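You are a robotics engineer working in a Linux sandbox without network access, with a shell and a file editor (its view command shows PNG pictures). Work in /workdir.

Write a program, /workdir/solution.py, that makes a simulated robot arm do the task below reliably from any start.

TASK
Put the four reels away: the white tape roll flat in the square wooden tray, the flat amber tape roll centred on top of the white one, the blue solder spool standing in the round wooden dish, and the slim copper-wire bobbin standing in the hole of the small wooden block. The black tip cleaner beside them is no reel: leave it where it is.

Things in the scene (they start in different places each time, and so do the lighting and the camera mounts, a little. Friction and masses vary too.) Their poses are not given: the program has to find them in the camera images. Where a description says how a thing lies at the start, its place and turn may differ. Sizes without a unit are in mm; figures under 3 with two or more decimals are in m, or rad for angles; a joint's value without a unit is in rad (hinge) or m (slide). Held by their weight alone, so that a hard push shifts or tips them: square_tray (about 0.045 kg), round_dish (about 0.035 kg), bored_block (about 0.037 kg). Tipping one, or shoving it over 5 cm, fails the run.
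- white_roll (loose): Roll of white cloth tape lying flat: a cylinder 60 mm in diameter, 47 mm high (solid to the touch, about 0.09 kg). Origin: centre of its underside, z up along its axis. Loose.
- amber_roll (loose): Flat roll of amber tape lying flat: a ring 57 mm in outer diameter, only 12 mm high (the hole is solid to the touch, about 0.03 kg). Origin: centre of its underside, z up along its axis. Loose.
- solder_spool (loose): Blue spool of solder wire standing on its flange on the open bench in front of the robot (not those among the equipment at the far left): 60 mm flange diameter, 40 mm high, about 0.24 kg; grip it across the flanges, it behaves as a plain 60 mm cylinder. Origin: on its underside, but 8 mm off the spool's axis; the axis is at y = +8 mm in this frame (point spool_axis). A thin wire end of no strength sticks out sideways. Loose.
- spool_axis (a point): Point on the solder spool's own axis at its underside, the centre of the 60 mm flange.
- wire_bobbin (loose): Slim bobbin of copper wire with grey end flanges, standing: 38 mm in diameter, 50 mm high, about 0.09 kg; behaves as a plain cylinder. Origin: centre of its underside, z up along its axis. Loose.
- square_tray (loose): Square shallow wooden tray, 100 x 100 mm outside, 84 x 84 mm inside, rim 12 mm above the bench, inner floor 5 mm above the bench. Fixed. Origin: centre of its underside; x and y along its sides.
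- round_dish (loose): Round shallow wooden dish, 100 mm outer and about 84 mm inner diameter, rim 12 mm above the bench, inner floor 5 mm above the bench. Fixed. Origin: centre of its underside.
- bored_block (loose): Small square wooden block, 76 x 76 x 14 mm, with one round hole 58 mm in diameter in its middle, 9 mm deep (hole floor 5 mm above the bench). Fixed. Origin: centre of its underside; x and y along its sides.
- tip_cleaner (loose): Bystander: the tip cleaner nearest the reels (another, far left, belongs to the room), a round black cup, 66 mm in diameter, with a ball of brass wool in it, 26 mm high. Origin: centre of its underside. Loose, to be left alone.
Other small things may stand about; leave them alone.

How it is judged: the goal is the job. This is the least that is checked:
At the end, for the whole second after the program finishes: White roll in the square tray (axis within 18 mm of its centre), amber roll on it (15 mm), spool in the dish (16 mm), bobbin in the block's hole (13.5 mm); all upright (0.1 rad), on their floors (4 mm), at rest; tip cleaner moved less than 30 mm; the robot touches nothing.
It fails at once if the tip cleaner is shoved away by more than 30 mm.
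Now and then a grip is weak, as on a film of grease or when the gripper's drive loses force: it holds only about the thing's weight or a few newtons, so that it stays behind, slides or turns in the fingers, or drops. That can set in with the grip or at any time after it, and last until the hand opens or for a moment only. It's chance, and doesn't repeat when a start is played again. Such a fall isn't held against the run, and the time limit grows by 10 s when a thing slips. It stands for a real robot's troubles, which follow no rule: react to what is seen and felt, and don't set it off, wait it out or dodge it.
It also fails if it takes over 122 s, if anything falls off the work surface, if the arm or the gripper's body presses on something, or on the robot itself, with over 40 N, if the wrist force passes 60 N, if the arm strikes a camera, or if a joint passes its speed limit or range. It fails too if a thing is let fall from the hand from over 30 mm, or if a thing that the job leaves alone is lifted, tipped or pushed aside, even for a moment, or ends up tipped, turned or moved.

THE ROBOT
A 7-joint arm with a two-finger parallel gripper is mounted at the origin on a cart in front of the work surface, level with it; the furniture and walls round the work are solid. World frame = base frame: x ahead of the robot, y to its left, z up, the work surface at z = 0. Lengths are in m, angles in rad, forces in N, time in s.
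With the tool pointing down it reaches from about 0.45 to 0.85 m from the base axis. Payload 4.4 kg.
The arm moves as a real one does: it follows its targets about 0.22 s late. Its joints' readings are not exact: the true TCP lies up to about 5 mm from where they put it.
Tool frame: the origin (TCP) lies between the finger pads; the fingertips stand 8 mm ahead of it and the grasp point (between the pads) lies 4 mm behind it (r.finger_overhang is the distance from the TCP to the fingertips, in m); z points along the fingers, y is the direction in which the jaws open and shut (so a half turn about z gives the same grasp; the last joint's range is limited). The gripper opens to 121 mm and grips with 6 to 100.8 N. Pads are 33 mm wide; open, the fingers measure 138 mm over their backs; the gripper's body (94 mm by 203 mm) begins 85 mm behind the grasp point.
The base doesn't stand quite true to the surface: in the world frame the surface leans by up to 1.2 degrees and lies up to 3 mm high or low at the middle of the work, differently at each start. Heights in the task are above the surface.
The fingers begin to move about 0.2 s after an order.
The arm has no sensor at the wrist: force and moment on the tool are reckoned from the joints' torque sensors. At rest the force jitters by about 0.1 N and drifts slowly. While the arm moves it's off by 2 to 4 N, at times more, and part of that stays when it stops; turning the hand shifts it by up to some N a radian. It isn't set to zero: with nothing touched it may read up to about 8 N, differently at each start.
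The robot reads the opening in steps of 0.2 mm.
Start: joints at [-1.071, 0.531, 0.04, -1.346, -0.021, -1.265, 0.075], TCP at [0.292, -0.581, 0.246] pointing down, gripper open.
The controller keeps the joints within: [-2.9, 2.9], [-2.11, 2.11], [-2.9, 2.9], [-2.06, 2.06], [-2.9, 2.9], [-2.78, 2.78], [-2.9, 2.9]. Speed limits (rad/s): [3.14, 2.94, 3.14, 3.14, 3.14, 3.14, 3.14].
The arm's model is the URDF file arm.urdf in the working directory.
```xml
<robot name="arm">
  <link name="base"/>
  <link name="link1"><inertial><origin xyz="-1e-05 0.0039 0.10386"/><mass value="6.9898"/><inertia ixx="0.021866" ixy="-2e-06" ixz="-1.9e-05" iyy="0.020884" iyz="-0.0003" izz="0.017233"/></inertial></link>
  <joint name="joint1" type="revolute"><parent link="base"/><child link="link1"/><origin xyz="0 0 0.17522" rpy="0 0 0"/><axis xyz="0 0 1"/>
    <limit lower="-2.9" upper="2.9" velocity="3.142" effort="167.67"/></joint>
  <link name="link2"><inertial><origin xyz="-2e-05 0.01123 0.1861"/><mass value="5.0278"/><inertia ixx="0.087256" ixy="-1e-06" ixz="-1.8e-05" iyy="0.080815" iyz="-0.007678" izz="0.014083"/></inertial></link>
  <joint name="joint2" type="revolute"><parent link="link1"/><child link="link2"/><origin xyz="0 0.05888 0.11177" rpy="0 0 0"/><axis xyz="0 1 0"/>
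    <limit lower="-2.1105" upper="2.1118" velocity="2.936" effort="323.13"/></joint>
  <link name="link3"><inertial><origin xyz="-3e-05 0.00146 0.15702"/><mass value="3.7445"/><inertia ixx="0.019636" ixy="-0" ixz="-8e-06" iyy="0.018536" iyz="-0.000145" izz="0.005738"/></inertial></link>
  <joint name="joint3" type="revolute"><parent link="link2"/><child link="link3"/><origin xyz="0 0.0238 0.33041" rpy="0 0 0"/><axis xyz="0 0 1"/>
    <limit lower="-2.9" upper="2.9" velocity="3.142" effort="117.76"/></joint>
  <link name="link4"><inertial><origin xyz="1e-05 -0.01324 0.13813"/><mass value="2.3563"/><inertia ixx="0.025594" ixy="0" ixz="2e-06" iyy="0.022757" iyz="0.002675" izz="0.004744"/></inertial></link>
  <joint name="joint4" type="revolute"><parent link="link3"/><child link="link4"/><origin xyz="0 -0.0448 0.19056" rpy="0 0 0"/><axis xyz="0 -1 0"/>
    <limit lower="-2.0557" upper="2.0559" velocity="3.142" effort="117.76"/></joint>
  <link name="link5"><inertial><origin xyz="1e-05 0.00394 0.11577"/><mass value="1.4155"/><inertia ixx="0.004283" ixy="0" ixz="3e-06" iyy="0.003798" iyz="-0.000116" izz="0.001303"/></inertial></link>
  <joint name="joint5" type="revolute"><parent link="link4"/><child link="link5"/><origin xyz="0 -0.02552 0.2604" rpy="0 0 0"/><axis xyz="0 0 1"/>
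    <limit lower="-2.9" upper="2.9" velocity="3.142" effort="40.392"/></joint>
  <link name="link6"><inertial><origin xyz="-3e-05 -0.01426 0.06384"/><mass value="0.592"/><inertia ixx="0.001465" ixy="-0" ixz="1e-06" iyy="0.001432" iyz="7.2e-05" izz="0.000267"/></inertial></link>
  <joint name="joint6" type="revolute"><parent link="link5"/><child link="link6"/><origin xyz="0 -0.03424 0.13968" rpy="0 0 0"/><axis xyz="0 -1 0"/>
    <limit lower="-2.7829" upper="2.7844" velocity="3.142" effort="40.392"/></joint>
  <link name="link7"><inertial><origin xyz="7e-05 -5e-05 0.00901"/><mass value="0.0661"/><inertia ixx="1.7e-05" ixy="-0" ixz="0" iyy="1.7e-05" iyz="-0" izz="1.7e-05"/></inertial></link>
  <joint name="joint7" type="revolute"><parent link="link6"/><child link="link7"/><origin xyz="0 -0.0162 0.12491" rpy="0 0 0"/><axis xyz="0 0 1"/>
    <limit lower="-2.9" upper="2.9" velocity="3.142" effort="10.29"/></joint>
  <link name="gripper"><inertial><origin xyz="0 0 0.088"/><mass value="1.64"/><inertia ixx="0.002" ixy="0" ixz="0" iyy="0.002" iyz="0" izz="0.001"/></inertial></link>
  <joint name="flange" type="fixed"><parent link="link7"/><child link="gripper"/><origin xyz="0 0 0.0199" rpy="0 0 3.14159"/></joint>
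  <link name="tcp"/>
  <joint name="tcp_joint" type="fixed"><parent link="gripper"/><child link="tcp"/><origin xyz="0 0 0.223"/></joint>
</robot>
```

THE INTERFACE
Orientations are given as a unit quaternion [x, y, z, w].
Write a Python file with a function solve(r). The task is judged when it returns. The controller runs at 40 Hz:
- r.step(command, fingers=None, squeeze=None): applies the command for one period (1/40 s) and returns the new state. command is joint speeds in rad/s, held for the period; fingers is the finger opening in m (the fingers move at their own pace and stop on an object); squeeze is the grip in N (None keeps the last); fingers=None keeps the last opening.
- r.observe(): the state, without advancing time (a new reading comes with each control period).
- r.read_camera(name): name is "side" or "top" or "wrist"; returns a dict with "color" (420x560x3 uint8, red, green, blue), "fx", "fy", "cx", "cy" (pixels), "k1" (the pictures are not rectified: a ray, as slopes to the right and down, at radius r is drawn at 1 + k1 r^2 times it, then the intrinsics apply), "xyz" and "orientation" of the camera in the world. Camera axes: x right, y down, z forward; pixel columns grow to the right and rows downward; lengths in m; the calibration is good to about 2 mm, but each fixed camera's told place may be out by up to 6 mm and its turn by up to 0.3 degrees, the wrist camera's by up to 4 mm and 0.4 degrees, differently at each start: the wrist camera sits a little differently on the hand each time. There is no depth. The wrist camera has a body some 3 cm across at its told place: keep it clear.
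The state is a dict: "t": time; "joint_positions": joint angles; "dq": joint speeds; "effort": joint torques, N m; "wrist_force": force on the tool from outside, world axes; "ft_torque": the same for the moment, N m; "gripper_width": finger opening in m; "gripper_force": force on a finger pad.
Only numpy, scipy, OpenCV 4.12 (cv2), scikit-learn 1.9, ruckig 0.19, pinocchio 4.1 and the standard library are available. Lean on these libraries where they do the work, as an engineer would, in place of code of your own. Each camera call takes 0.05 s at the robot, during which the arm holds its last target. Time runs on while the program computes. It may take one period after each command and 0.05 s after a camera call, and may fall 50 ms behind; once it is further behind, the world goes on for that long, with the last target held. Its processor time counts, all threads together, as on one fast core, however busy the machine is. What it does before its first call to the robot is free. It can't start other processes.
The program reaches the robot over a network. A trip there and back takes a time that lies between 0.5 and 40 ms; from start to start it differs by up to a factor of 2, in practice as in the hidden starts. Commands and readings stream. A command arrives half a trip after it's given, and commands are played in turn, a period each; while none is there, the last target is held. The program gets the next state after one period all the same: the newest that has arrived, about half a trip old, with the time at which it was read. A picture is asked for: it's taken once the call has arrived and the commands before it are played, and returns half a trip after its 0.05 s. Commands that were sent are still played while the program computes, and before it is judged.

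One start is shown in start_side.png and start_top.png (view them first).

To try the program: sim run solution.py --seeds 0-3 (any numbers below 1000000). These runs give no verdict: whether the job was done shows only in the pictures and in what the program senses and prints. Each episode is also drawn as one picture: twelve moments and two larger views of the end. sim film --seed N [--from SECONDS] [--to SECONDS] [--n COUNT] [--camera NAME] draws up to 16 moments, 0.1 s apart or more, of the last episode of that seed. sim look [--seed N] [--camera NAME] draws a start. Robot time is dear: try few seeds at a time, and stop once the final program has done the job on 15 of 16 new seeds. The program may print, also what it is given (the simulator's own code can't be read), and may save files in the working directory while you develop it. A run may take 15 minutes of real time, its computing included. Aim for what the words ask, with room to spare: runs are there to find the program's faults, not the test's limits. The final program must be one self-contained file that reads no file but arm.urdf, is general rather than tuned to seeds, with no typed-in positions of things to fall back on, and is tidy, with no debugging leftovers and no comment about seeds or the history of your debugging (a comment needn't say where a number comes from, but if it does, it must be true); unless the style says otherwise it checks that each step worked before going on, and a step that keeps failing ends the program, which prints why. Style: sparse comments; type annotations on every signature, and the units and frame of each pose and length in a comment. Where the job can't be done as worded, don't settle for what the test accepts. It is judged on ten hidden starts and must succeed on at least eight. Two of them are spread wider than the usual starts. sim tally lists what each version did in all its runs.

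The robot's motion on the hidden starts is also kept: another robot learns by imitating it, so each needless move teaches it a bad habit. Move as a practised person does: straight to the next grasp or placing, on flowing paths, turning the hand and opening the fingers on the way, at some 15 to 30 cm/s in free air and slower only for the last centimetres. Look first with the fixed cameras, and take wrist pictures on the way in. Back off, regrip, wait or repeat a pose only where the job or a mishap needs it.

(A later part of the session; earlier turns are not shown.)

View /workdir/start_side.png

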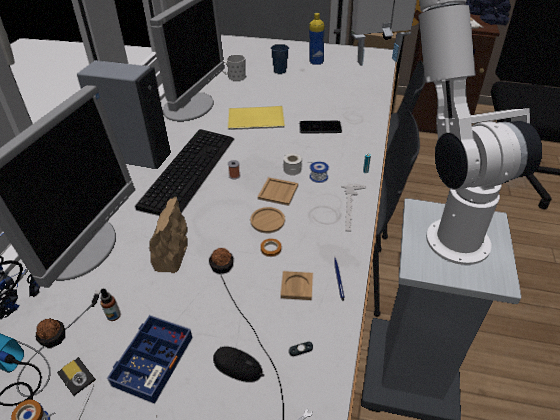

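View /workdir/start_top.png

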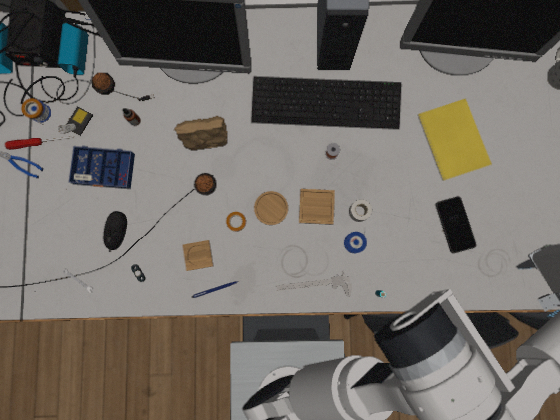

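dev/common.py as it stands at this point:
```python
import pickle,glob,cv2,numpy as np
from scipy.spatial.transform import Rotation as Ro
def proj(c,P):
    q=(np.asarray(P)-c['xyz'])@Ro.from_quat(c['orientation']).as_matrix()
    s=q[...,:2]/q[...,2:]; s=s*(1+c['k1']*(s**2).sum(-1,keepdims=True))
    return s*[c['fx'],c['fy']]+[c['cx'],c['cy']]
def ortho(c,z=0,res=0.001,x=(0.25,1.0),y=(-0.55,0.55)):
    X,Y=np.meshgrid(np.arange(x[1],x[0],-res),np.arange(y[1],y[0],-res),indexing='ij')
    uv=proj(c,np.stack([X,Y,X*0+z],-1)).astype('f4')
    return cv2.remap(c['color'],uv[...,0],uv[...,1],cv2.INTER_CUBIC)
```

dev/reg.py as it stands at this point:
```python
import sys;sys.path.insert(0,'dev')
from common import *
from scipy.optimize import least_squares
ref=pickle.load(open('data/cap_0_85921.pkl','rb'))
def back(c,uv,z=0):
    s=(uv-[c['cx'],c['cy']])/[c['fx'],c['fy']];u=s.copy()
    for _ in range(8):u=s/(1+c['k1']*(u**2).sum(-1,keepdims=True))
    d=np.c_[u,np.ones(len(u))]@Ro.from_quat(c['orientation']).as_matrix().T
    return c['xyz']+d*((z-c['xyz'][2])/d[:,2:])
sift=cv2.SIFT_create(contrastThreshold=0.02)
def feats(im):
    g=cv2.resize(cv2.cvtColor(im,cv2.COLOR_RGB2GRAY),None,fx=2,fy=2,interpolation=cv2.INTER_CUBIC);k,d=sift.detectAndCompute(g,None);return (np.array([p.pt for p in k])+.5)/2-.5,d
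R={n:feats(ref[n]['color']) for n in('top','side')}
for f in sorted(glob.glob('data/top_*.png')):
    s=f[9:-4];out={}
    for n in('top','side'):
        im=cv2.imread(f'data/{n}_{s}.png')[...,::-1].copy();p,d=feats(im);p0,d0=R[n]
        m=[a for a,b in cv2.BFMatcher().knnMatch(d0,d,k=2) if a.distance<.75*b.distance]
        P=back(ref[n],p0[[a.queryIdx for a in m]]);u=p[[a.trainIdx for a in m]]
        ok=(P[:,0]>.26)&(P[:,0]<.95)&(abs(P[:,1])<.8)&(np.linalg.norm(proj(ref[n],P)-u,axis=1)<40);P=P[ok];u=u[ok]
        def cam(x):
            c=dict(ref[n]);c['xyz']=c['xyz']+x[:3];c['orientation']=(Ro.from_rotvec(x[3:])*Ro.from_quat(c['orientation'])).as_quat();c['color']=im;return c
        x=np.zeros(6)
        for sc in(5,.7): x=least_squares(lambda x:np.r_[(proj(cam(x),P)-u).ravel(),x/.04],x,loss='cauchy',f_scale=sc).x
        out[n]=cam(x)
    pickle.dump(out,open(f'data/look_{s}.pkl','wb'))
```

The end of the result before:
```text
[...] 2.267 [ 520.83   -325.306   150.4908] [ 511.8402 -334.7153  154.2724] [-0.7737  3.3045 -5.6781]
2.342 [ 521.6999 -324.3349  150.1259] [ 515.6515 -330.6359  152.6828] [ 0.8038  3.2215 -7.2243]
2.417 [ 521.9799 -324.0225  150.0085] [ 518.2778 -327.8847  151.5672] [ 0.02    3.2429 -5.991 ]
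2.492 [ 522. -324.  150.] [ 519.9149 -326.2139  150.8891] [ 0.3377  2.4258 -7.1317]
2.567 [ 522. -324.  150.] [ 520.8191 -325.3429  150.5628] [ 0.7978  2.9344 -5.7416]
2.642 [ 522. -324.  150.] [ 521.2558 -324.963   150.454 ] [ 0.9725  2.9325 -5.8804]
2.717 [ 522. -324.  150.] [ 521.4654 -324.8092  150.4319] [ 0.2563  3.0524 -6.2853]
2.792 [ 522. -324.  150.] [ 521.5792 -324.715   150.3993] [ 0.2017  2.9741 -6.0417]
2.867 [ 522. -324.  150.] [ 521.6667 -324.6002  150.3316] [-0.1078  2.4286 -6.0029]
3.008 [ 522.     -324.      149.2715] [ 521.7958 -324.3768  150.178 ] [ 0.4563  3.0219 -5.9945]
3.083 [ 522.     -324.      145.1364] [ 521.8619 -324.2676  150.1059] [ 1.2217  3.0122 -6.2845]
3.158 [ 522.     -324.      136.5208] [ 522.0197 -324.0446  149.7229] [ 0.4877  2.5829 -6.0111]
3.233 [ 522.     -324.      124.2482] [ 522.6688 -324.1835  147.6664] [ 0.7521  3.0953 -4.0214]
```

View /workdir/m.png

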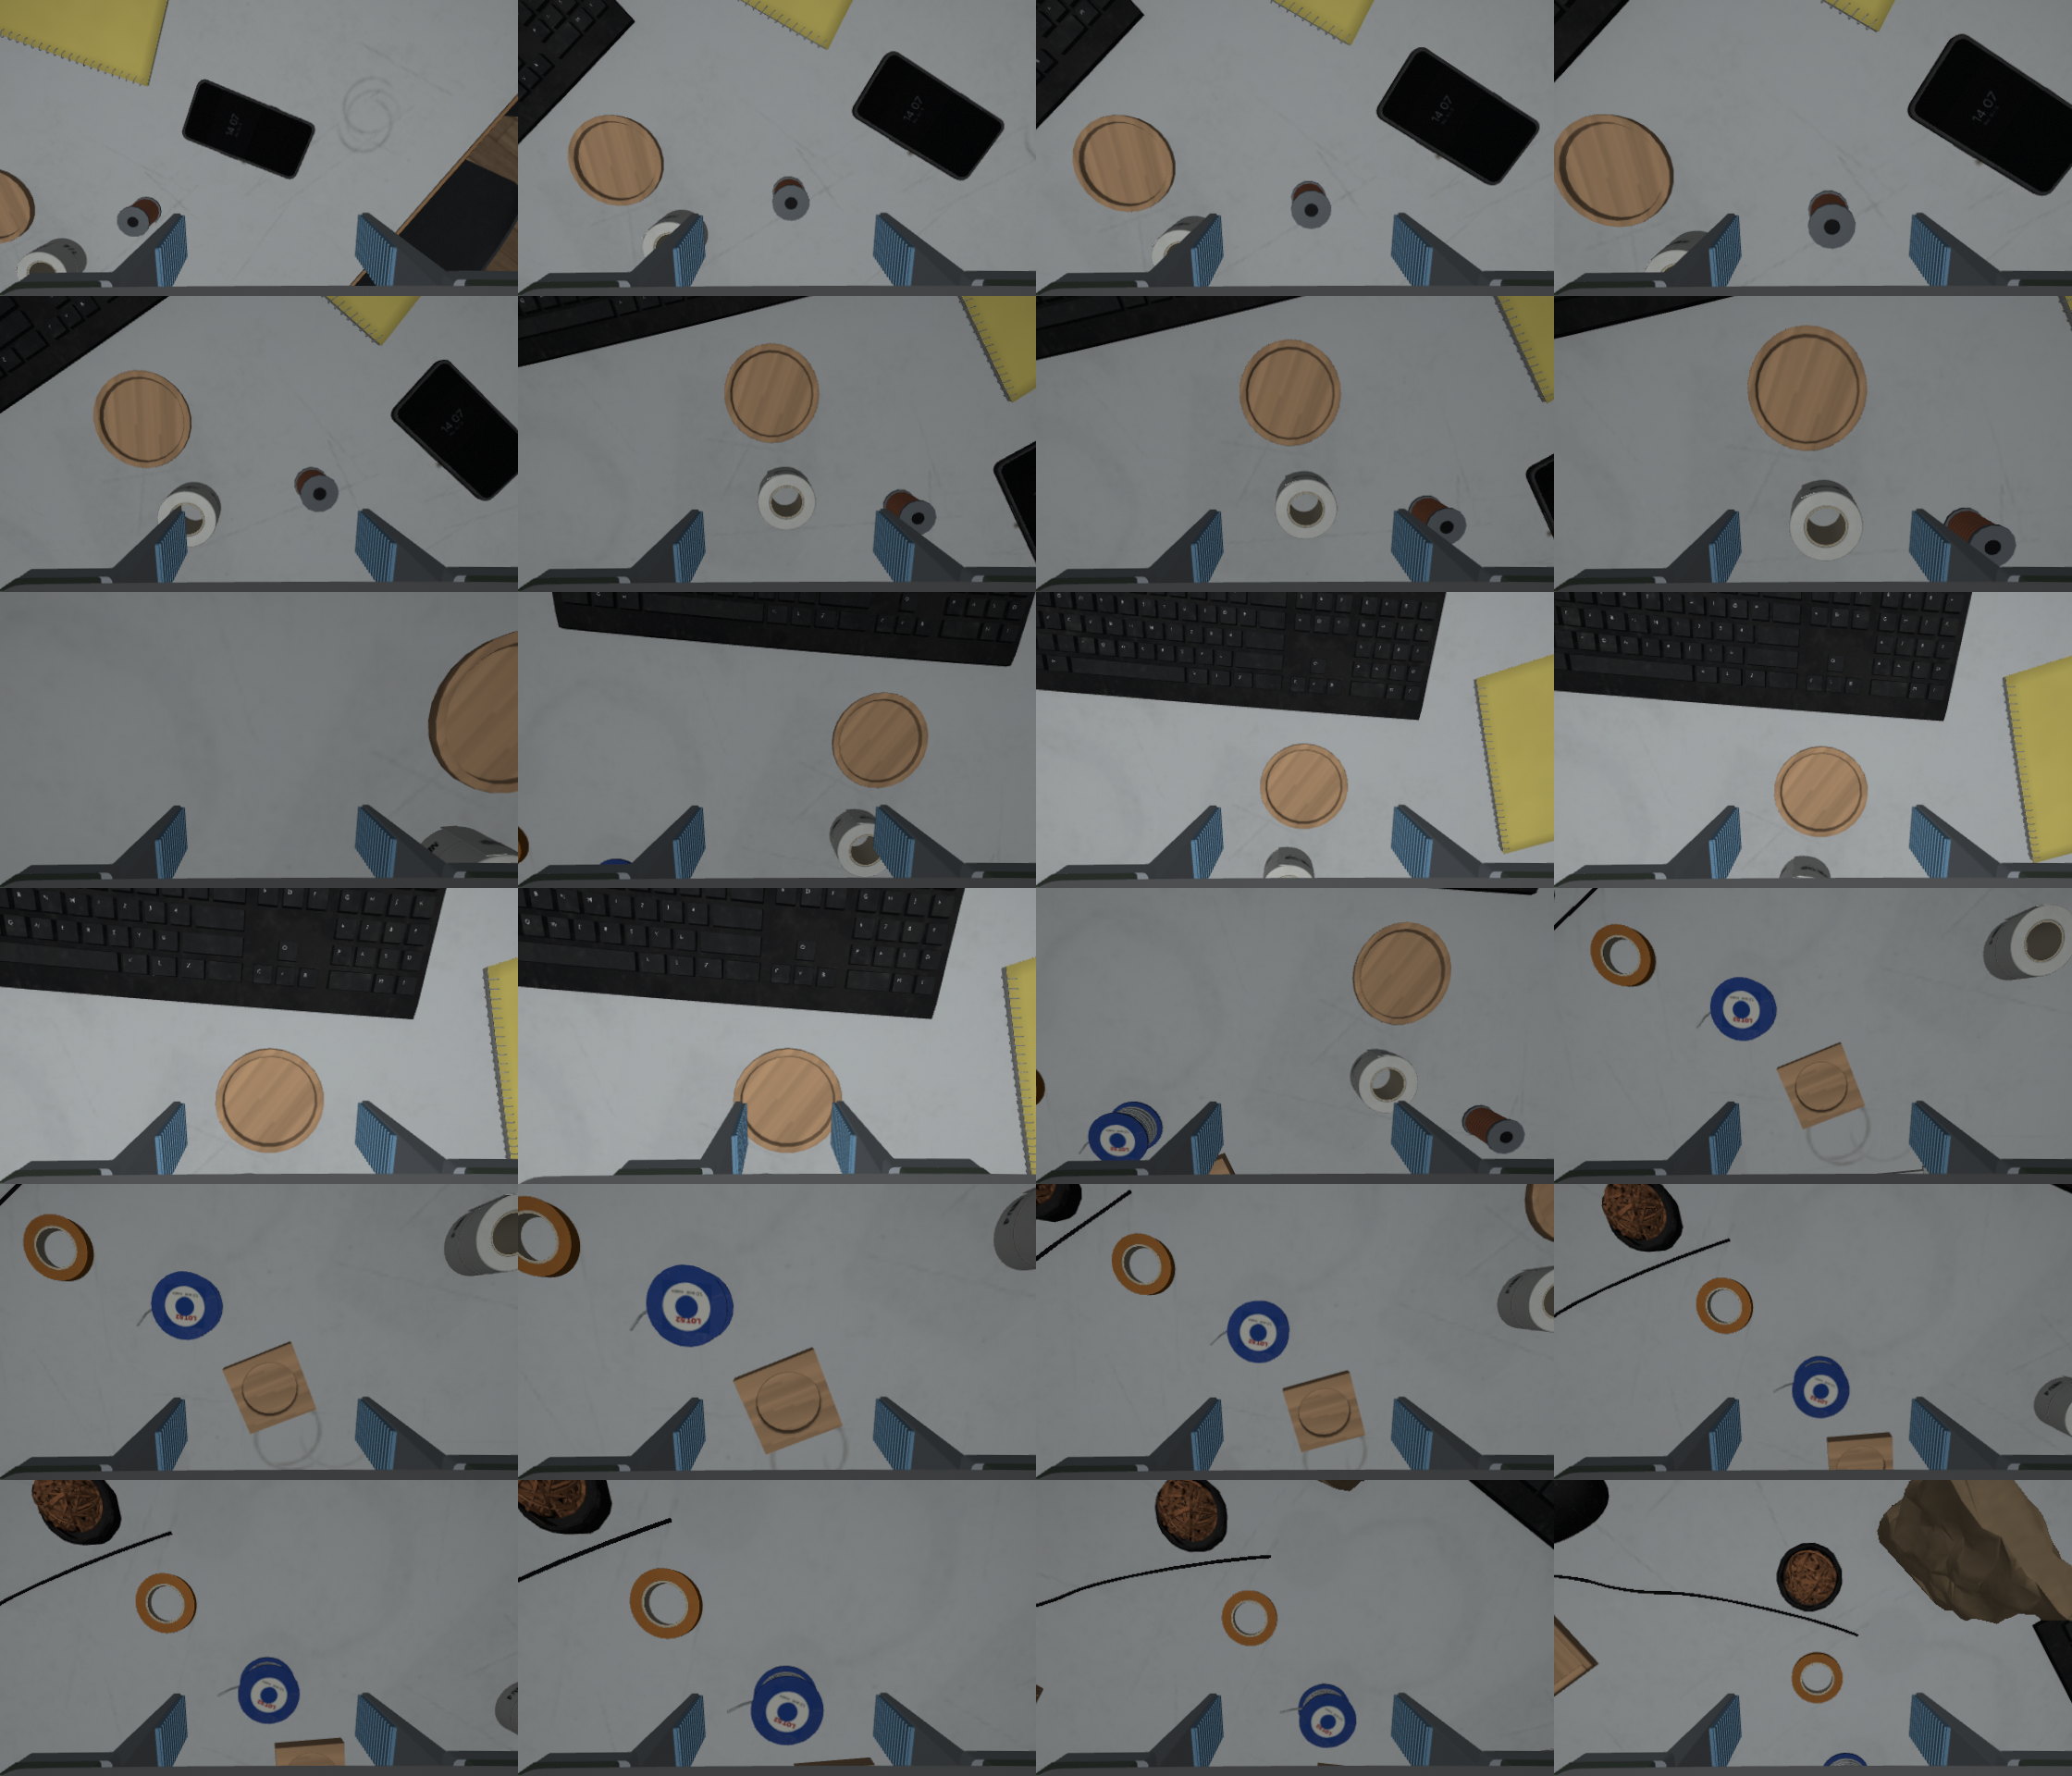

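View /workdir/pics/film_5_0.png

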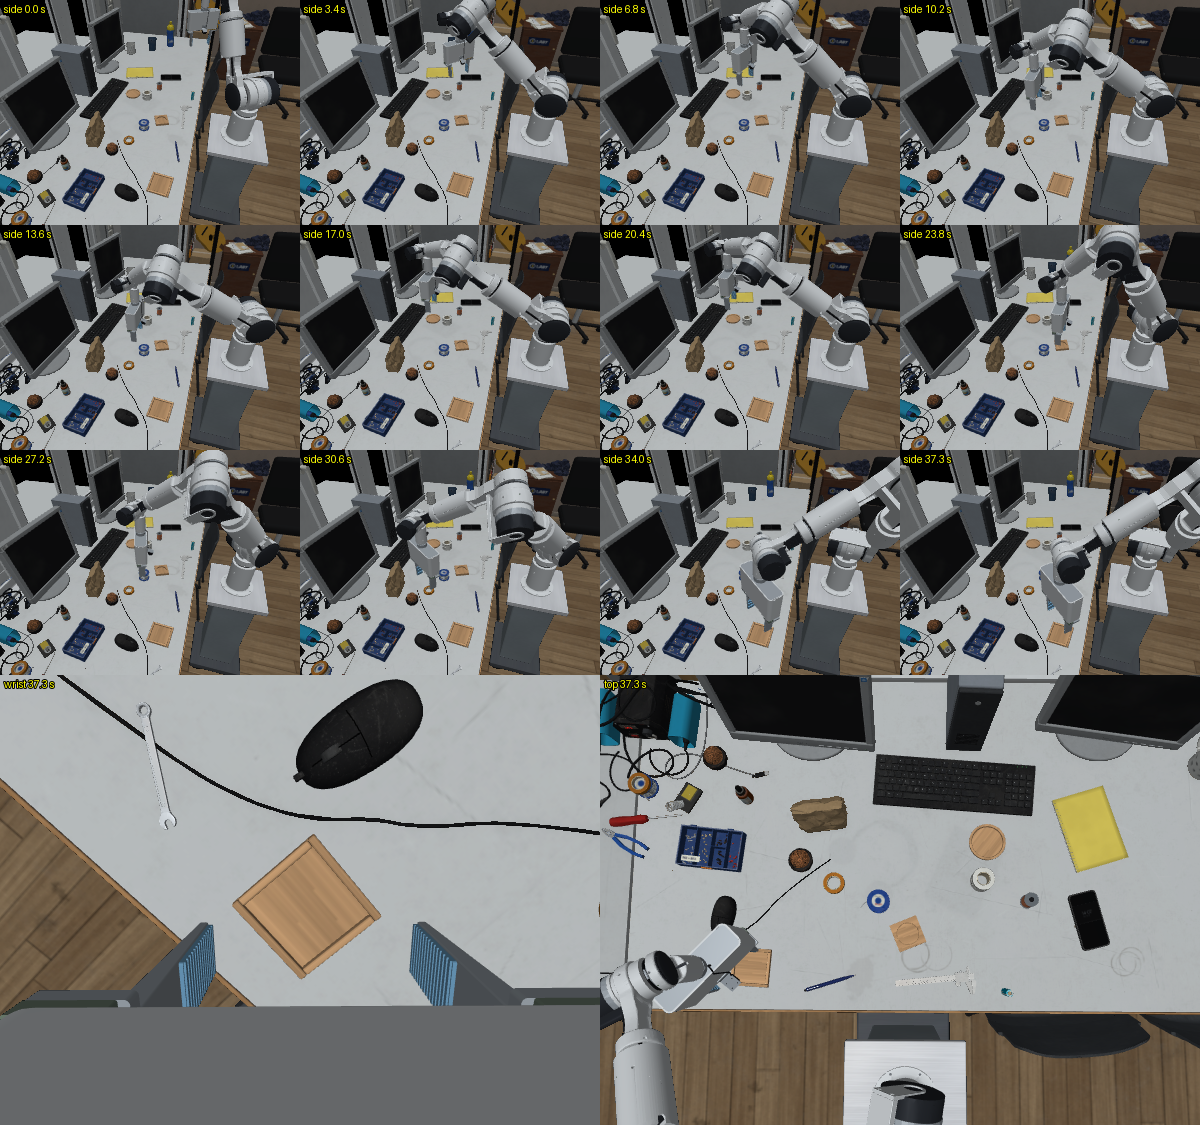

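```bash
cd /workdir; cat > dev/geo.py <<'E'
import sys;sys.path.insert(0,'dev')
from common import *
log,pics=pickle.load(open('data/explore.pkl','rb'))
P={'dish': [0.682, -0.22,.012], 'tray': [0.344, 0.412,.012], 'block': [0.434, -0.004,.014], 'amber': [0.57, 0.196,.012], 'spool': [0.52, 0.074,.04], 'white': [0.578, -0.204,.047], 'bobbin': [0.522, -0.324,.05]}
o=[]
for n,p in P.items():
    c=[x for x in pics if x['tag']==n][-1]
    k=np.arange(-.075,.075,.0003);X,Y=np.meshgrid(p[0]-k,p[1]-k,indexing='ij')
    uv=proj(c,np.stack([X,Y,X*0+p[2]+.002],-1)).astype('f4');im=cv2.remap(c['color'],uv[...,0],uv[...,1],cv2.INTER_CUBIC)
    o.append(cv2.convertScaleAbs(im,alpha=1.4))
c=[x for x in pics if x['tag']=='touch'][0]
o.append(cv2.convertScaleAbs(cv2.resize(c['color'][220:320,120:220],o[0].shape[:2],interpolation=cv2.INTER_NEAREST),alpha=1.6))
cv2.imwrite('m.png',np.vstack([np.hstack(o[:4]),np.hstack(o[4:])])[...,::-1])
E
python3 dev/geo.py
```

View /workdir/m.png

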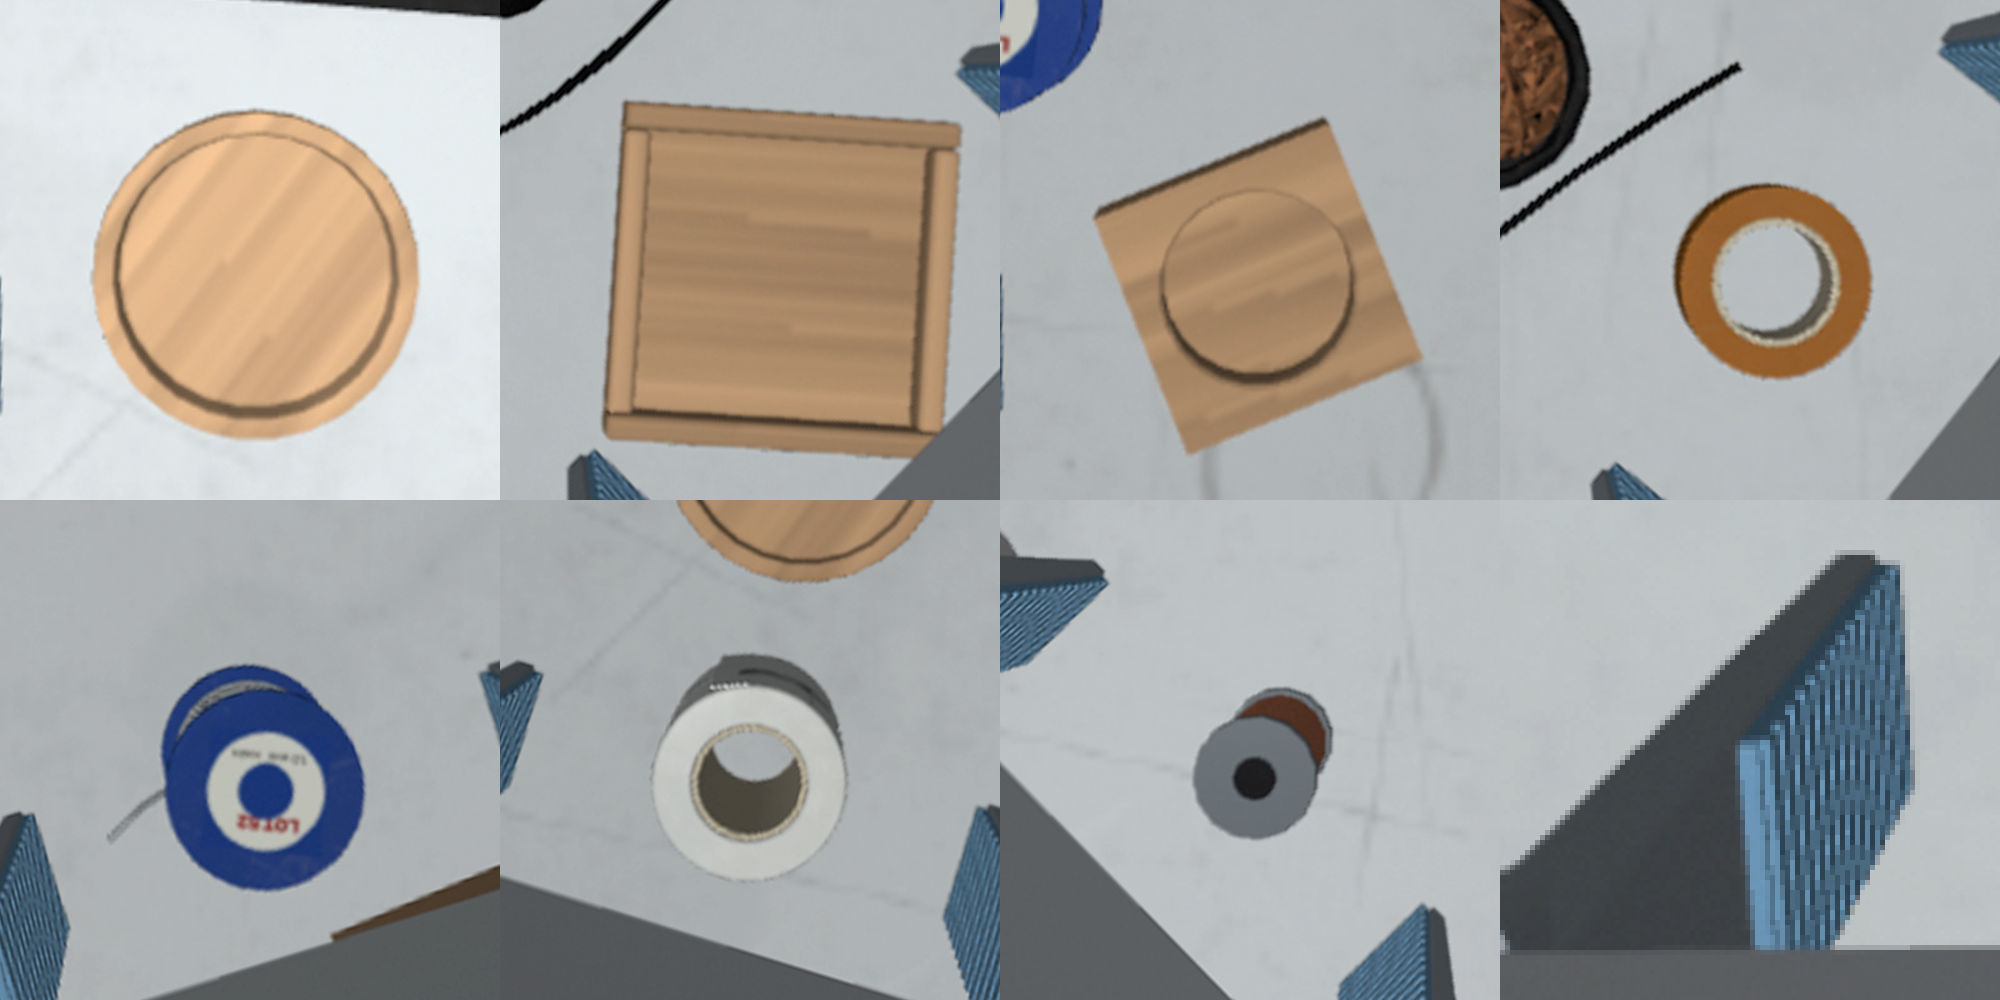

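```bash
cd /workdir; cat > dev/p1.py <<'E'
"""Put four reels away: find them from the fixed cameras, refine from the wrist on the way in.

Units are m, rad, N and s. "World" is the base frame and "tool" the TCP frame.
"""
from __future__ import annotations

from collections.abc import Callable
from dataclasses import dataclass, field
from itertools import permutations
from typing import Any

import cv2
import numpy as np
import pinocchio as pin
from scipy import ndimage
from scipy.spatial.transform import Rotation

cv2.setNumThreads(1)
Array = np.ndarray


@dataclass(frozen=True)
class Thing:
    name: str
    radius: float  # m; half the side if square
    height: float  # m
    mix: tuple[float, float, float]  # weights of red, green, blue that bring out its top face
    # Edges on the top face: radius in m, and +1 if brighter inside, -1 if darker, 0 if either.
    edges: tuple[tuple[float, int], ...]
    square: bool = False
    seat: float = 0.005  # m above its underside at which a reel stands on it


WOOD = (1.0, 0.0, -0.6)
WHITE = Thing("white roll", 0.030, 0.047, (0.4, 0.4, 0.4), ((0.0295, 1), (0.0158, -1)), seat=0.047)
AMBER = Thing("amber roll", 0.0285, 0.012, WOOD, ((0.0285, 1), (0.0190, -1)))
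SPOOL = Thing("solder spool", 0.030, 0.040, (-0.7, 0.0, 1.0), ((0.0298, 1), (0.0180, -1), (0.0083, 1)))
BOBBIN = Thing("wire bobbin", 0.019, 0.050, (0.0, 0.0, 1.0), ((0.0185, 0), (0.0065, -1)))
TRAY = Thing("square tray", 0.050, 0.012, WOOD, ((0.0497, 1),), square=True)
DISH = Thing("round dish", 0.050, 0.012, WOOD, ((0.0492, 1),))
BLOCK = Thing("bored block", 0.038, 0.014, WOOD, ((0.0378, 1),), square=True)
THINGS = (WHITE, AMBER, SPOOL, BOBBIN, TRAY, DISH, BLOCK)
HOME = {WHITE: TRAY, AMBER: WHITE, SPOOL: DISH, BOBBIN: BLOCK}

# The blue pads as the wrist camera sees them, in m in the tool frame.
PAD_HALF, PAD_TIP, PAD_ROOT, PAD_THICK = 0.0145, 0.004, -0.044, 0.0025


def transform(pose: Array, points: Array) -> Array:
    """Apply a 4x4 pose to points (m)."""
    return points @ pose[:3, :3].T + pose[:3, 3]


def make_pose(shift: Array, turn: Array) -> Array:
    """4x4 pose from a shift (m) and a rotation vector (rad), both in the parent frame."""
    pose = np.eye(4)
    pose[:3, :3], pose[:3, 3] = pin.exp3(np.asarray(turn, float)), shift
    return pose


class View:
    """One picture, scaled so that the bench is (1, 1, 1), and its camera pose (4x4, world)."""

    def __init__(self, shot: dict[str, Any]) -> None:
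        self.pose = make_pose(shot["xyz"], Rotation.from_quat(shot["orientation"]).as_rotvec())
        self.focal = np.array([shot["fx"], shot["fy"]])
        self.centre = np.array([shot["cx"], shot["cy"]])
        self.k1 = shot["k1"]
        colours = shot["color"][:290:6, ::6].reshape(-1, 3)
        level = colours.min(1)
        low, high = np.percentile(level, [65, 90])
        bench = np.median(colours[(level >= low) & (level <= high)], axis=0)
        self.image = cv2.transform(shot["color"].astype(np.float32), np.diag(1 / bench))
        self.clear = np.ones(self.image.shape[:2], np.float32)

    def project(self, points: Array, pose: Array | None = None) -> Array:
        """Pixels of points (m) given in the frame that holds the camera's pose, world by default."""
        pose = self.pose if pose is None else pose
        local = (points - pose[:3, 3]) @ pose[:3, :3]
        slope = local[..., :2] / np.maximum(local[..., 2:], 0.01)
        return slope * (1 + self.k1 * (slope**2).sum(-1, keepdims=True)) * self.focal + self.centre


def sample(image: Array, pixels: Array) -> Array:
    """Values of an image at a 2-D array of (column, row) pixels, zero outside it."""
    return cv2.remap(image, pixels.astype(np.float32), None, cv2.INTER_LINEAR)


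@dataclass
class Outline:
    points: Array  # m, in the frame of their owner
    along: Array  # unit tangents in that frame, anticlockwise as the camera sees them
    sign: Array


@dataclass
class Fit:
    values: Array
    cov: Array
    support: float  # share of the visible outline that lies on an edge


def outline_of(thing: Thing) -> Outline:
    """The edges of the top face, in m about the centre of the underside."""
    parts = []
    for radius, sign in thing.edges:
        angle = np.linspace(0, 2 * np.pi, 4 * int(6 + 300 * radius), endpoint=False)
        out = np.c_[np.cos(angle), np.sin(angle), 0 * angle]
        points = radius * out
        if thing.square:
            side = np.floor(np.arange(len(angle)) * 4 / len(angle)) * np.pi / 2
            out = np.c_[np.cos(side), np.sin(side), 0 * side]
            run = np.tile(np.linspace(-0.85, 0.85, len(angle) // 4), 4)[:, None]
            points = radius * (out + run * np.cross([0, 0, 1], out))
        parts.append((points + [0, 0, thing.height], np.cross([0, 0, 1], out), np.full(len(out), sign)))
    return Outline(*map(np.concatenate, zip(*parts)))


def pad_outline(width: float) -> Outline:
    """The visible edges of both pads, in m in the tool frame, at an opening in m."""
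    a, face, back = PAD_HALF, width / 2, width / 2 + PAD_THICK
    segments = np.array([
        [(a, face, PAD_TIP), (-a, face, PAD_TIP)],
        [(-a, face, PAD_TIP), (-a, face, -0.02)],
        [(0.0, back, PAD_ROOT), (a, back, PAD_ROOT)],
        [(a, back, PAD_ROOT), (a, back, PAD_TIP)],
    ])
    segments = np.concatenate([segments[:, ::-1], segments * [1, -1, 1]])
    run = segments[:, 1] - segments[:, 0]
    points = segments[:, :1] + np.linspace(0.12, 0.88, 14)[:, None] * run[:, None]
    along = np.repeat(run / np.linalg.norm(run, axis=1, keepdims=True), 14, axis=0)
    return Outline(points.reshape(-1, 3), along, np.ones(len(along)))


def fit_outline(view: View, mix: tuple[float, ...], outline: Outline,
                pixels_of: Callable[[Array, Array], Array], sigma: Array, reach: float) -> Fit | None:
    """Fit the values that pixels_of(values, points) takes so that the outline lies on edges.

    sigma holds their spreads about zero. The first two are shifts, searched within reach (m).
    """
    values = np.zeros(len(sigma))
    pixels = pixels_of(values, outline.points)
    seen = sample(view.clear, pixels[None])[0] > 0.99
    if seen.mean() < 0.25:
        return None
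    points, sign, pixels = outline.points[seen], outline.sign[seen, None], pixels[seen]
    tangent = pixels_of(values, points + 1e-4 * outline.along[seen]) - pixels
    normal = np.c_[-tangent[:, 1], tangent[:, 0]] / np.linalg.norm(tangent, axis=1, keepdims=True)
    slopes = np.stack([pixels_of(d, points) - pixels for d in 1e-4 * np.eye(len(sigma))], -1) / 1e-4
    channel = cv2.transform(view.image, np.array([mix]))

    def strength(at: Array, gap: float) -> Array:
        drop = sample(channel, at - gap * normal[:, None]) - sample(channel, at + gap * normal[:, None])
        return np.where(sign == 0, abs(drop), sign * drop) * (sample(view.clear, at) > 0.99)

    pitch = max(1.2 / np.linalg.norm(slopes[..., :2], axis=1).mean(), reach / 12)
    steps = pitch * np.arange(-np.ceil(reach / pitch), np.ceil(reach / pitch) + 1)
    shifts = np.stack(np.meshgrid(steps, steps)).reshape(2, -1)
    votes = np.tanh(strength(pixels[:, None] + (slopes[..., :2] @ shifts).transpose(0, 2, 1), 1.5) / 0.12)
    values[:2] = shifts[:, votes.clip(0).sum(0).argmax()]

    # The extra unknown is how far bright areas bleed over their edges, in pixels.
    jacobian = np.c_[np.einsum("ni,nip->np", normal, slopes), sign]
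    prior = np.diag(np.r_[sigma, 0.15] ** -2.0)
    offsets, bleed = np.arange(-3, 3.1, 0.25), 0.0
    for spread in (2.5, 1.5, 1.0, 0.7):
        at = pixels_of(values, points) + bleed * sign * normal
        profile = strength(at[:, None] + offsets[:, None] * normal[:, None], 0.75).clip(0)
        peak = offsets[(profile * np.exp(-0.5 * (offsets / (2 * spread)) ** 2)).argmax(1)]
        lobe = profile**2 * (abs(offsets - peak[:, None]) <= 1.25)
        miss = lobe @ offsets / (lobe.sum(1) + 1e-9)
        sharp = lobe.max(1) > 0.04**2
        weight = sharp / (1 + (2 * miss / spread) ** 2) / 0.4**2
        cov = np.linalg.inv(jacobian.T * weight @ jacobian + prior)
        step = cov @ (jacobian.T @ (weight * miss) - prior @ np.r_[values, bleed])
        values, bleed = values + step[:-1], bleed + step[-1]
    good = sharp & (abs(miss) < 0.8)
    if good.sum() < 0.2 * len(seen):
        return None
    return Fit(values, cov[:-1, :-1], float(good.mean()))
E
cat > dev/cal.py <<'E'
import sys;sys.path.insert(0,'dev')
from common import *
import p1,time;from p1 import *
np.set_printoptions(precision=2,suppress=True,linewidth=200)
M=np.eye(4);M[:3,3]=[0.080276,-0.007057,-0.202678];M[:3,:3]=Ro.from_matrix([[-4e-4,-.9693,-.246],[1,-6e-4,5e-4],[-6e-4,-.246,.9693]]).as_matrix()
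SIG=np.r_[[.002]*3,[.004]*3]
def pads(c,w):
    v=View(c);v.clear[300:]=0
    return v,fit_outline(v,(-1,0,1),pad_outline(w),lambda x,p:v.project(p,M@make_pose(x[:3],x[3:])),SIG,.006)
if __name__=='__main__':
    log,pics=pickle.load(open('data/explore.pkl','rb'));o=[]
    L=[(d['wrist'],.1211) for d in [pickle.load(open(f,'rb')) for f in sorted(glob.glob('data/cap*'))]]+[(c,c['state']['gripper_width']) for c in pics[::3]+[p for p in pics if p['tag']=='w60']]
    for c,w in L:
        t=time.time();v,f=pads(c,w);print(f.values*1e3,f.support,np.sqrt(np.diag(f.cov))*1e3,time.time()-t)
        im=cv2.resize(c['color'][210:330,140:460],None,fx=4,fy=4,interpolation=cv2.INTER_NEAREST)
        for u in v.project(pad_outline(w).points,M@make_pose(f.values[:3],f.values[3:])):cv2.circle(im,tuple(((u-[140,210]+.5)*4).astype(int)),1,(255,0,0),-1)
        o.append(im)
    cv2.imwrite('m.png',np.vstack([o[0],o[5],o[-1]])[...,::-1])
E
python3 dev/cal.py
```

View /workdir/m.png

```text
[-3.25 -5.46  0.51  2.64  5.76  0.23] 0.4107142857142857 [0.49 0.69 0.19 3.51 2.49 1.98] 0.02832484245300293
[-0.67 -4.92  0.06  4.9   5.97 -0.36] 0.4107142857142857 [0.56 0.69 0.2  3.53 2.82 2.03] 0.3731563091278076
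[ 2.09 -4.34 -0.55  3.08  1.77  0.55] 0.30357142857142855 [0.79 0.73 0.25 3.58 3.48 1.99] 0.18110442161560059
[  1.81  -2.96  -0.36   1.81   6.15 -11.65] 0.4107142857142857 [0.59 0.72 0.18 3.61 2.93 2.08] 0.20478248596191406
[-3.17 -5.47  0.16  3.22  5.16 -0.63] 0.38392857142857145 [0.53 0.68 0.2  3.47 2.7  1.97] 0.15453267097473145
[-3.45 -5.4   0.55  3.02  6.74 -0.29] 0.41964285714285715 [0.45 0.68 0.18 3.5  2.22 1.93] 0.015355825424194336
[-3.26 -5.43  0.32  3.13  5.68 -0.53] 0.375 [0.51 0.68 0.19 3.5  2.6  1.99] 0.15862464904785156
[-3.07 -5.47  0.36  2.72  4.74  0.07] 0.4107142857142857 [0.52 0.67 0.19 3.44 2.62 1.94] 0.1791226863861084
[-3.1  -5.4   0.32  2.51  4.6  -1.71] 0.39285714285714285 [0.54 0.69 0.2  3.51 2.72 2.  ] 0.017189979553222656
[-3.38 -5.56  0.53  2.45  6.73  1.88] 0.39285714285714285 [0.55 0.69 0.19 3.54 2.82 2.05] 0.15256214141845703
[-3.18 -5.6   0.44  2.34  5.77  2.67] 0.39285714285714285 [0.57 0.69 0.2  3.57 2.93 2.11] 0.267195463180542
[-2.53 -5.56  0.35  2.46  2.2   1.9 ] 0.4017857142857143 [0.59 0.69 0.2  3.47 3.04 2.  ] 0.017938852310180664
[-3.33 -5.52  0.53  2.2   6.6   2.95] 0.4017857142857143 [0.52 0.69 0.18 3.55 2.62 2.03] 0.14354825019836426
[-2.02 -5.67 -0.15  2.81 -0.52  2.18] 0.3482142857142857 [0.62 0.68 0.22 3.45 3.2  1.91] 0.12678265571594238
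Traceback (most recent call last):
  File "/workdir/dev/cal.py", line 14, in <module>
    t=time.time();v,f=pads(c,w);print(f.values*1e3,f.support,np.sqrt(np.diag(f.cov))*1e3,time.time()-t)
                                      ^^^^^^^^
AttributeError: 'NoneType' object has no attribute 'values'
```

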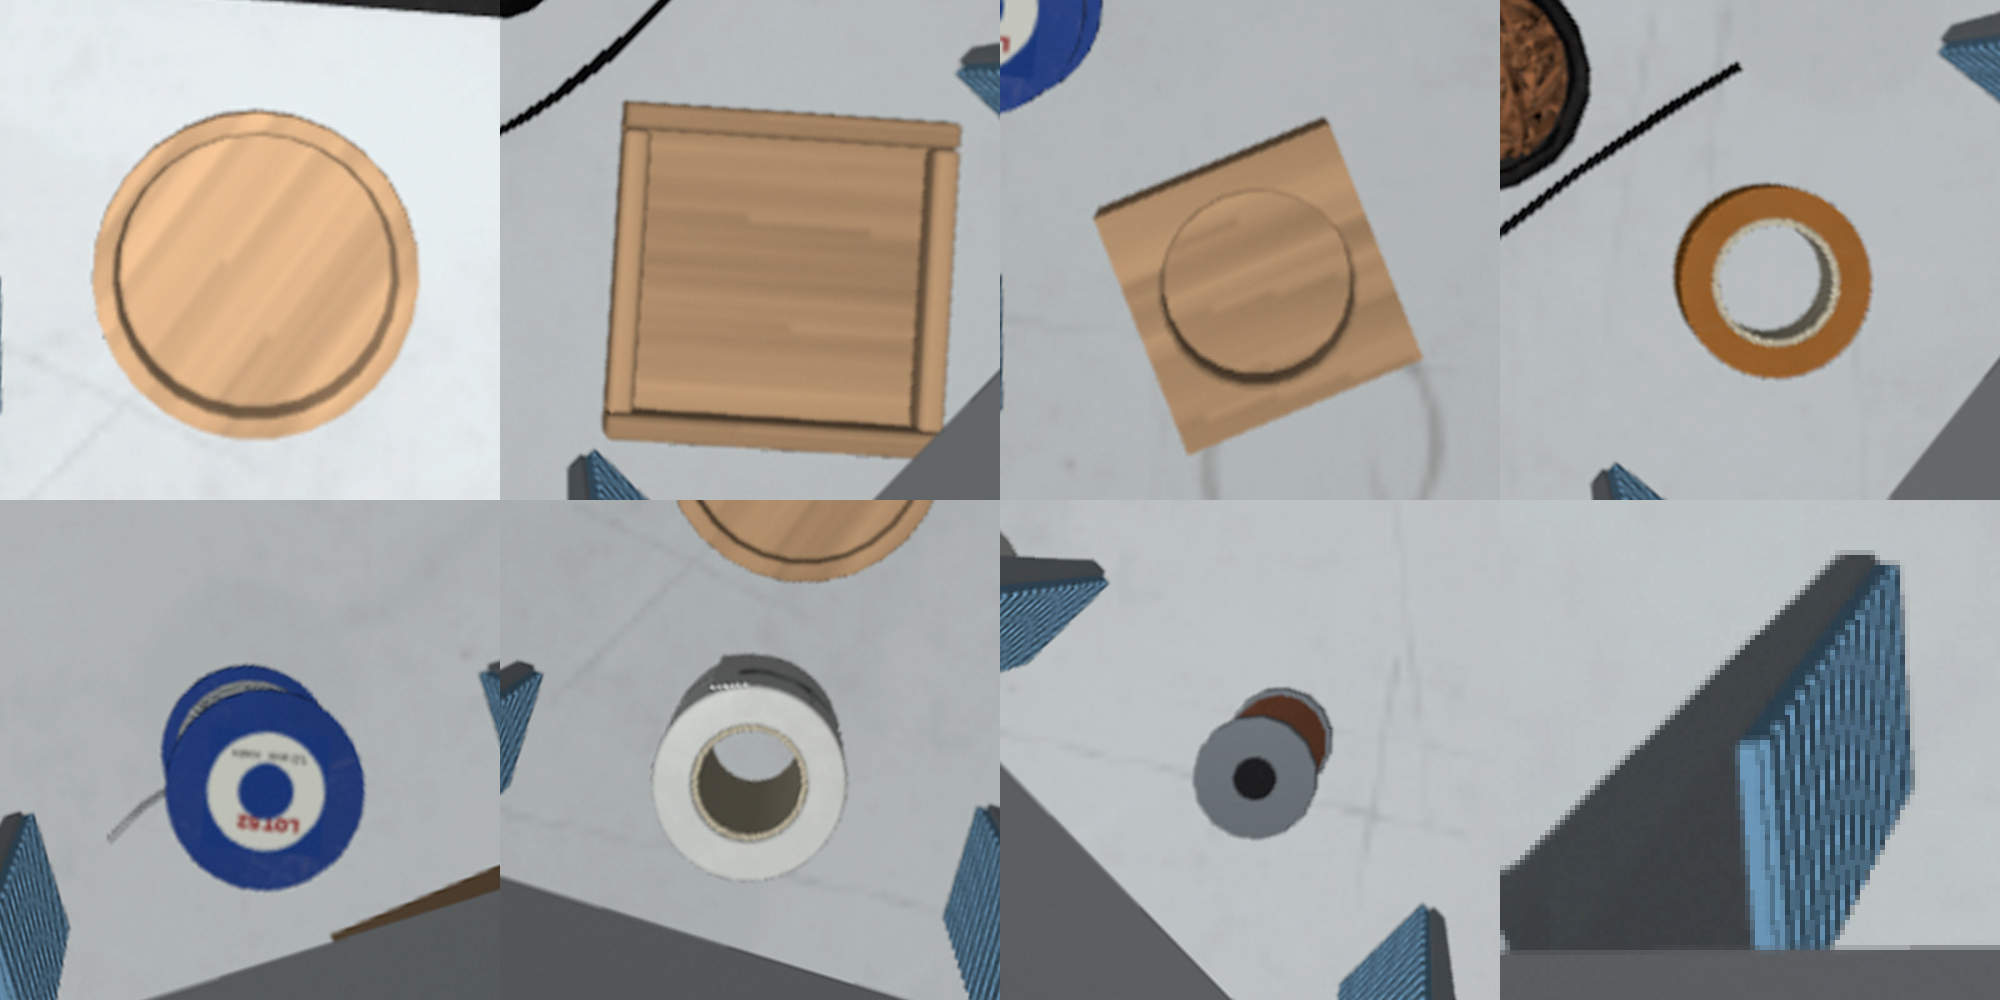

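```bash
cd /workdir; env | grep -i -E "thread|omp"; uptime; cat > dev/t.py <<'E'
import sys;sys.path.insert(0,'dev')
from cal import *
c=pickle.load(open('data/cap_0_85921.pkl','rb'))['wrist'];v=View(c)
from scipy.optimize import least_squares
for nm,l,r in(('tipfront',[(240,92),(231,78),(243,90),(219,88)],[(990,90),(987,77),(989,92),(968,85)]),('tiprear',[(251,268),(245,258),(251,265),(230,262)],[(976,268),(974,255),(972,266),(954,262)]),('rootfront',[(110,235),(99,218),(112,232),(80,226)],[(1155,232),(1151,215),(1147,235),(1122,224)]),('rootinner',[(134,233),(123,216),(136,230),(104,224)],[(1128,228),(1124,211),(1120,231),(1095,220)])):
    U=np.array([np.mean(l,0),np.mean(r,0)])/4+[140,210]-.5
    for y in(.0605,.063):
        s=least_squares(lambda x:(v.project(np.array([[x[0],x[2]-y,x[1]],[x[0],x[2]+y,x[1]]]),M)-U).ravel(),[0,0,0]);print(nm,y,s.x*1e3,s.fun)
import cProfile
cProfile.run('for i in range(10):pads(c,.1211)',sort='tottime')
E
python3 dev/t.py | head -30;  OMP_NUM_THREADS=1 OPENBLAS_NUM_THREADS=1 python3 dev/t.py | sed -n 9,22p
```

```text
 06:13:42 up 18 min,  0 users,  load average: 0.19, 0.39, 0.42
tipfront 0.0605 [12.68  5.9  -0.01] [-0.   -0.08 -0.    0.08]
tipfront 0.063 [ 9.89 14.52  0.28] [-0.   -0.08 -0.    0.08]
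tiprear 0.0605 [-18.3    6.15  -0.07] [-0.   -0.03 -0.    0.03]
tiprear 0.063 [-22.37  14.78   0.22] [-0.   -0.03 -0.    0.03]
rootfront 0.0605 [ 15.77 -56.34  -0.44] [-0.   -0.12 -0.    0.12]
rootfront 0.063 [ 13.11 -50.3   -0.17] [-0.   -0.12 -0.    0.12]
rootinner 0.0605 [ 12.83 -48.8   -0.28] [-0.   -0.37 -0.    0.37]
rootinner 0.063 [ 10.04 -42.44  -0.  ] [-0.   -0.37 -0.    0.37]
         7823 function calls in 1.123 seconds

   Ordered by: internal time

   ncalls  tottime  percall  cumtime  percall filename:lineno(function)
      240    0.468    0.002    0.468    0.002 {method 'astype' of 'numpy.ndarray' objects}
       20    0.401    0.020    0.401    0.020 {transform}
       10    0.098    0.010    0.274    0.027 p1.py:135(fit_outline)
      160    0.097    0.001    0.097    0.001 {remap}
       50    0.009    0.000    0.153    0.003 p1.py:152(strength)
      330    0.005    0.000    0.005    0.000 {method 'reduce' of 'numpy.ufunc' objects}
       10    0.005    0.001    0.838    0.084 p1.py:64(__init__)
        1    0.005    0.005    1.122    1.122 <string>:1(<module>)
      120    0.004    0.000    0.005    0.000 p1.py:76(project)
       10    0.002    0.000    0.003    0.000 p1.py:119(pad_outline)
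       70    0.002    0.000    0.002    0.000 _index_tricks_impl.py:344(__getitem__)
       40    0.002    0.000    0.002    0.000 _linalg.py:557(inv)
       10    0.001    0.000    1.117    0.112 cal.py:7(pads)
       10    0.001    0.000    0.002    0.000 _arraysetops_impl.py:348(_unique1d)
       50    0.001    0.000    0.001    0.000 _methods.py:98(_clip)
       30    0.001    0.000    0.002    0.000 _linalg.py:2623(norm)
       20    0.001    0.000    0.001    0.000 _stride_tricks_impl.py:340(_broadcast_to)
         7823 function calls in 0.667 seconds

   Ordered by: internal time

   ncalls  tottime  percall  cumtime  percall filename:lineno(function)
      240    0.214    0.001    0.214    0.001 {method 'astype' of 'numpy.ndarray' objects}
       20    0.184    0.009    0.184    0.009 {transform}
      160    0.090    0.001    0.090    0.001 {remap}
       10    0.068    0.007    0.260    0.026 p1.py:135(fit_outline)
       50    0.023    0.000    0.141    0.003 p1.py:152(strength)
      330    0.012    0.000    0.012    0.000 {method 'reduce' of 'numpy.ufunc' objects}
      120    0.008    0.000    0.010    0.000 p1.py:76(project)
        1    0.008    0.008    0.667    0.667 <string>:1(<module>)
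       10    0.006    0.001    0.392    0.039 p1.py:64(__init__)
```

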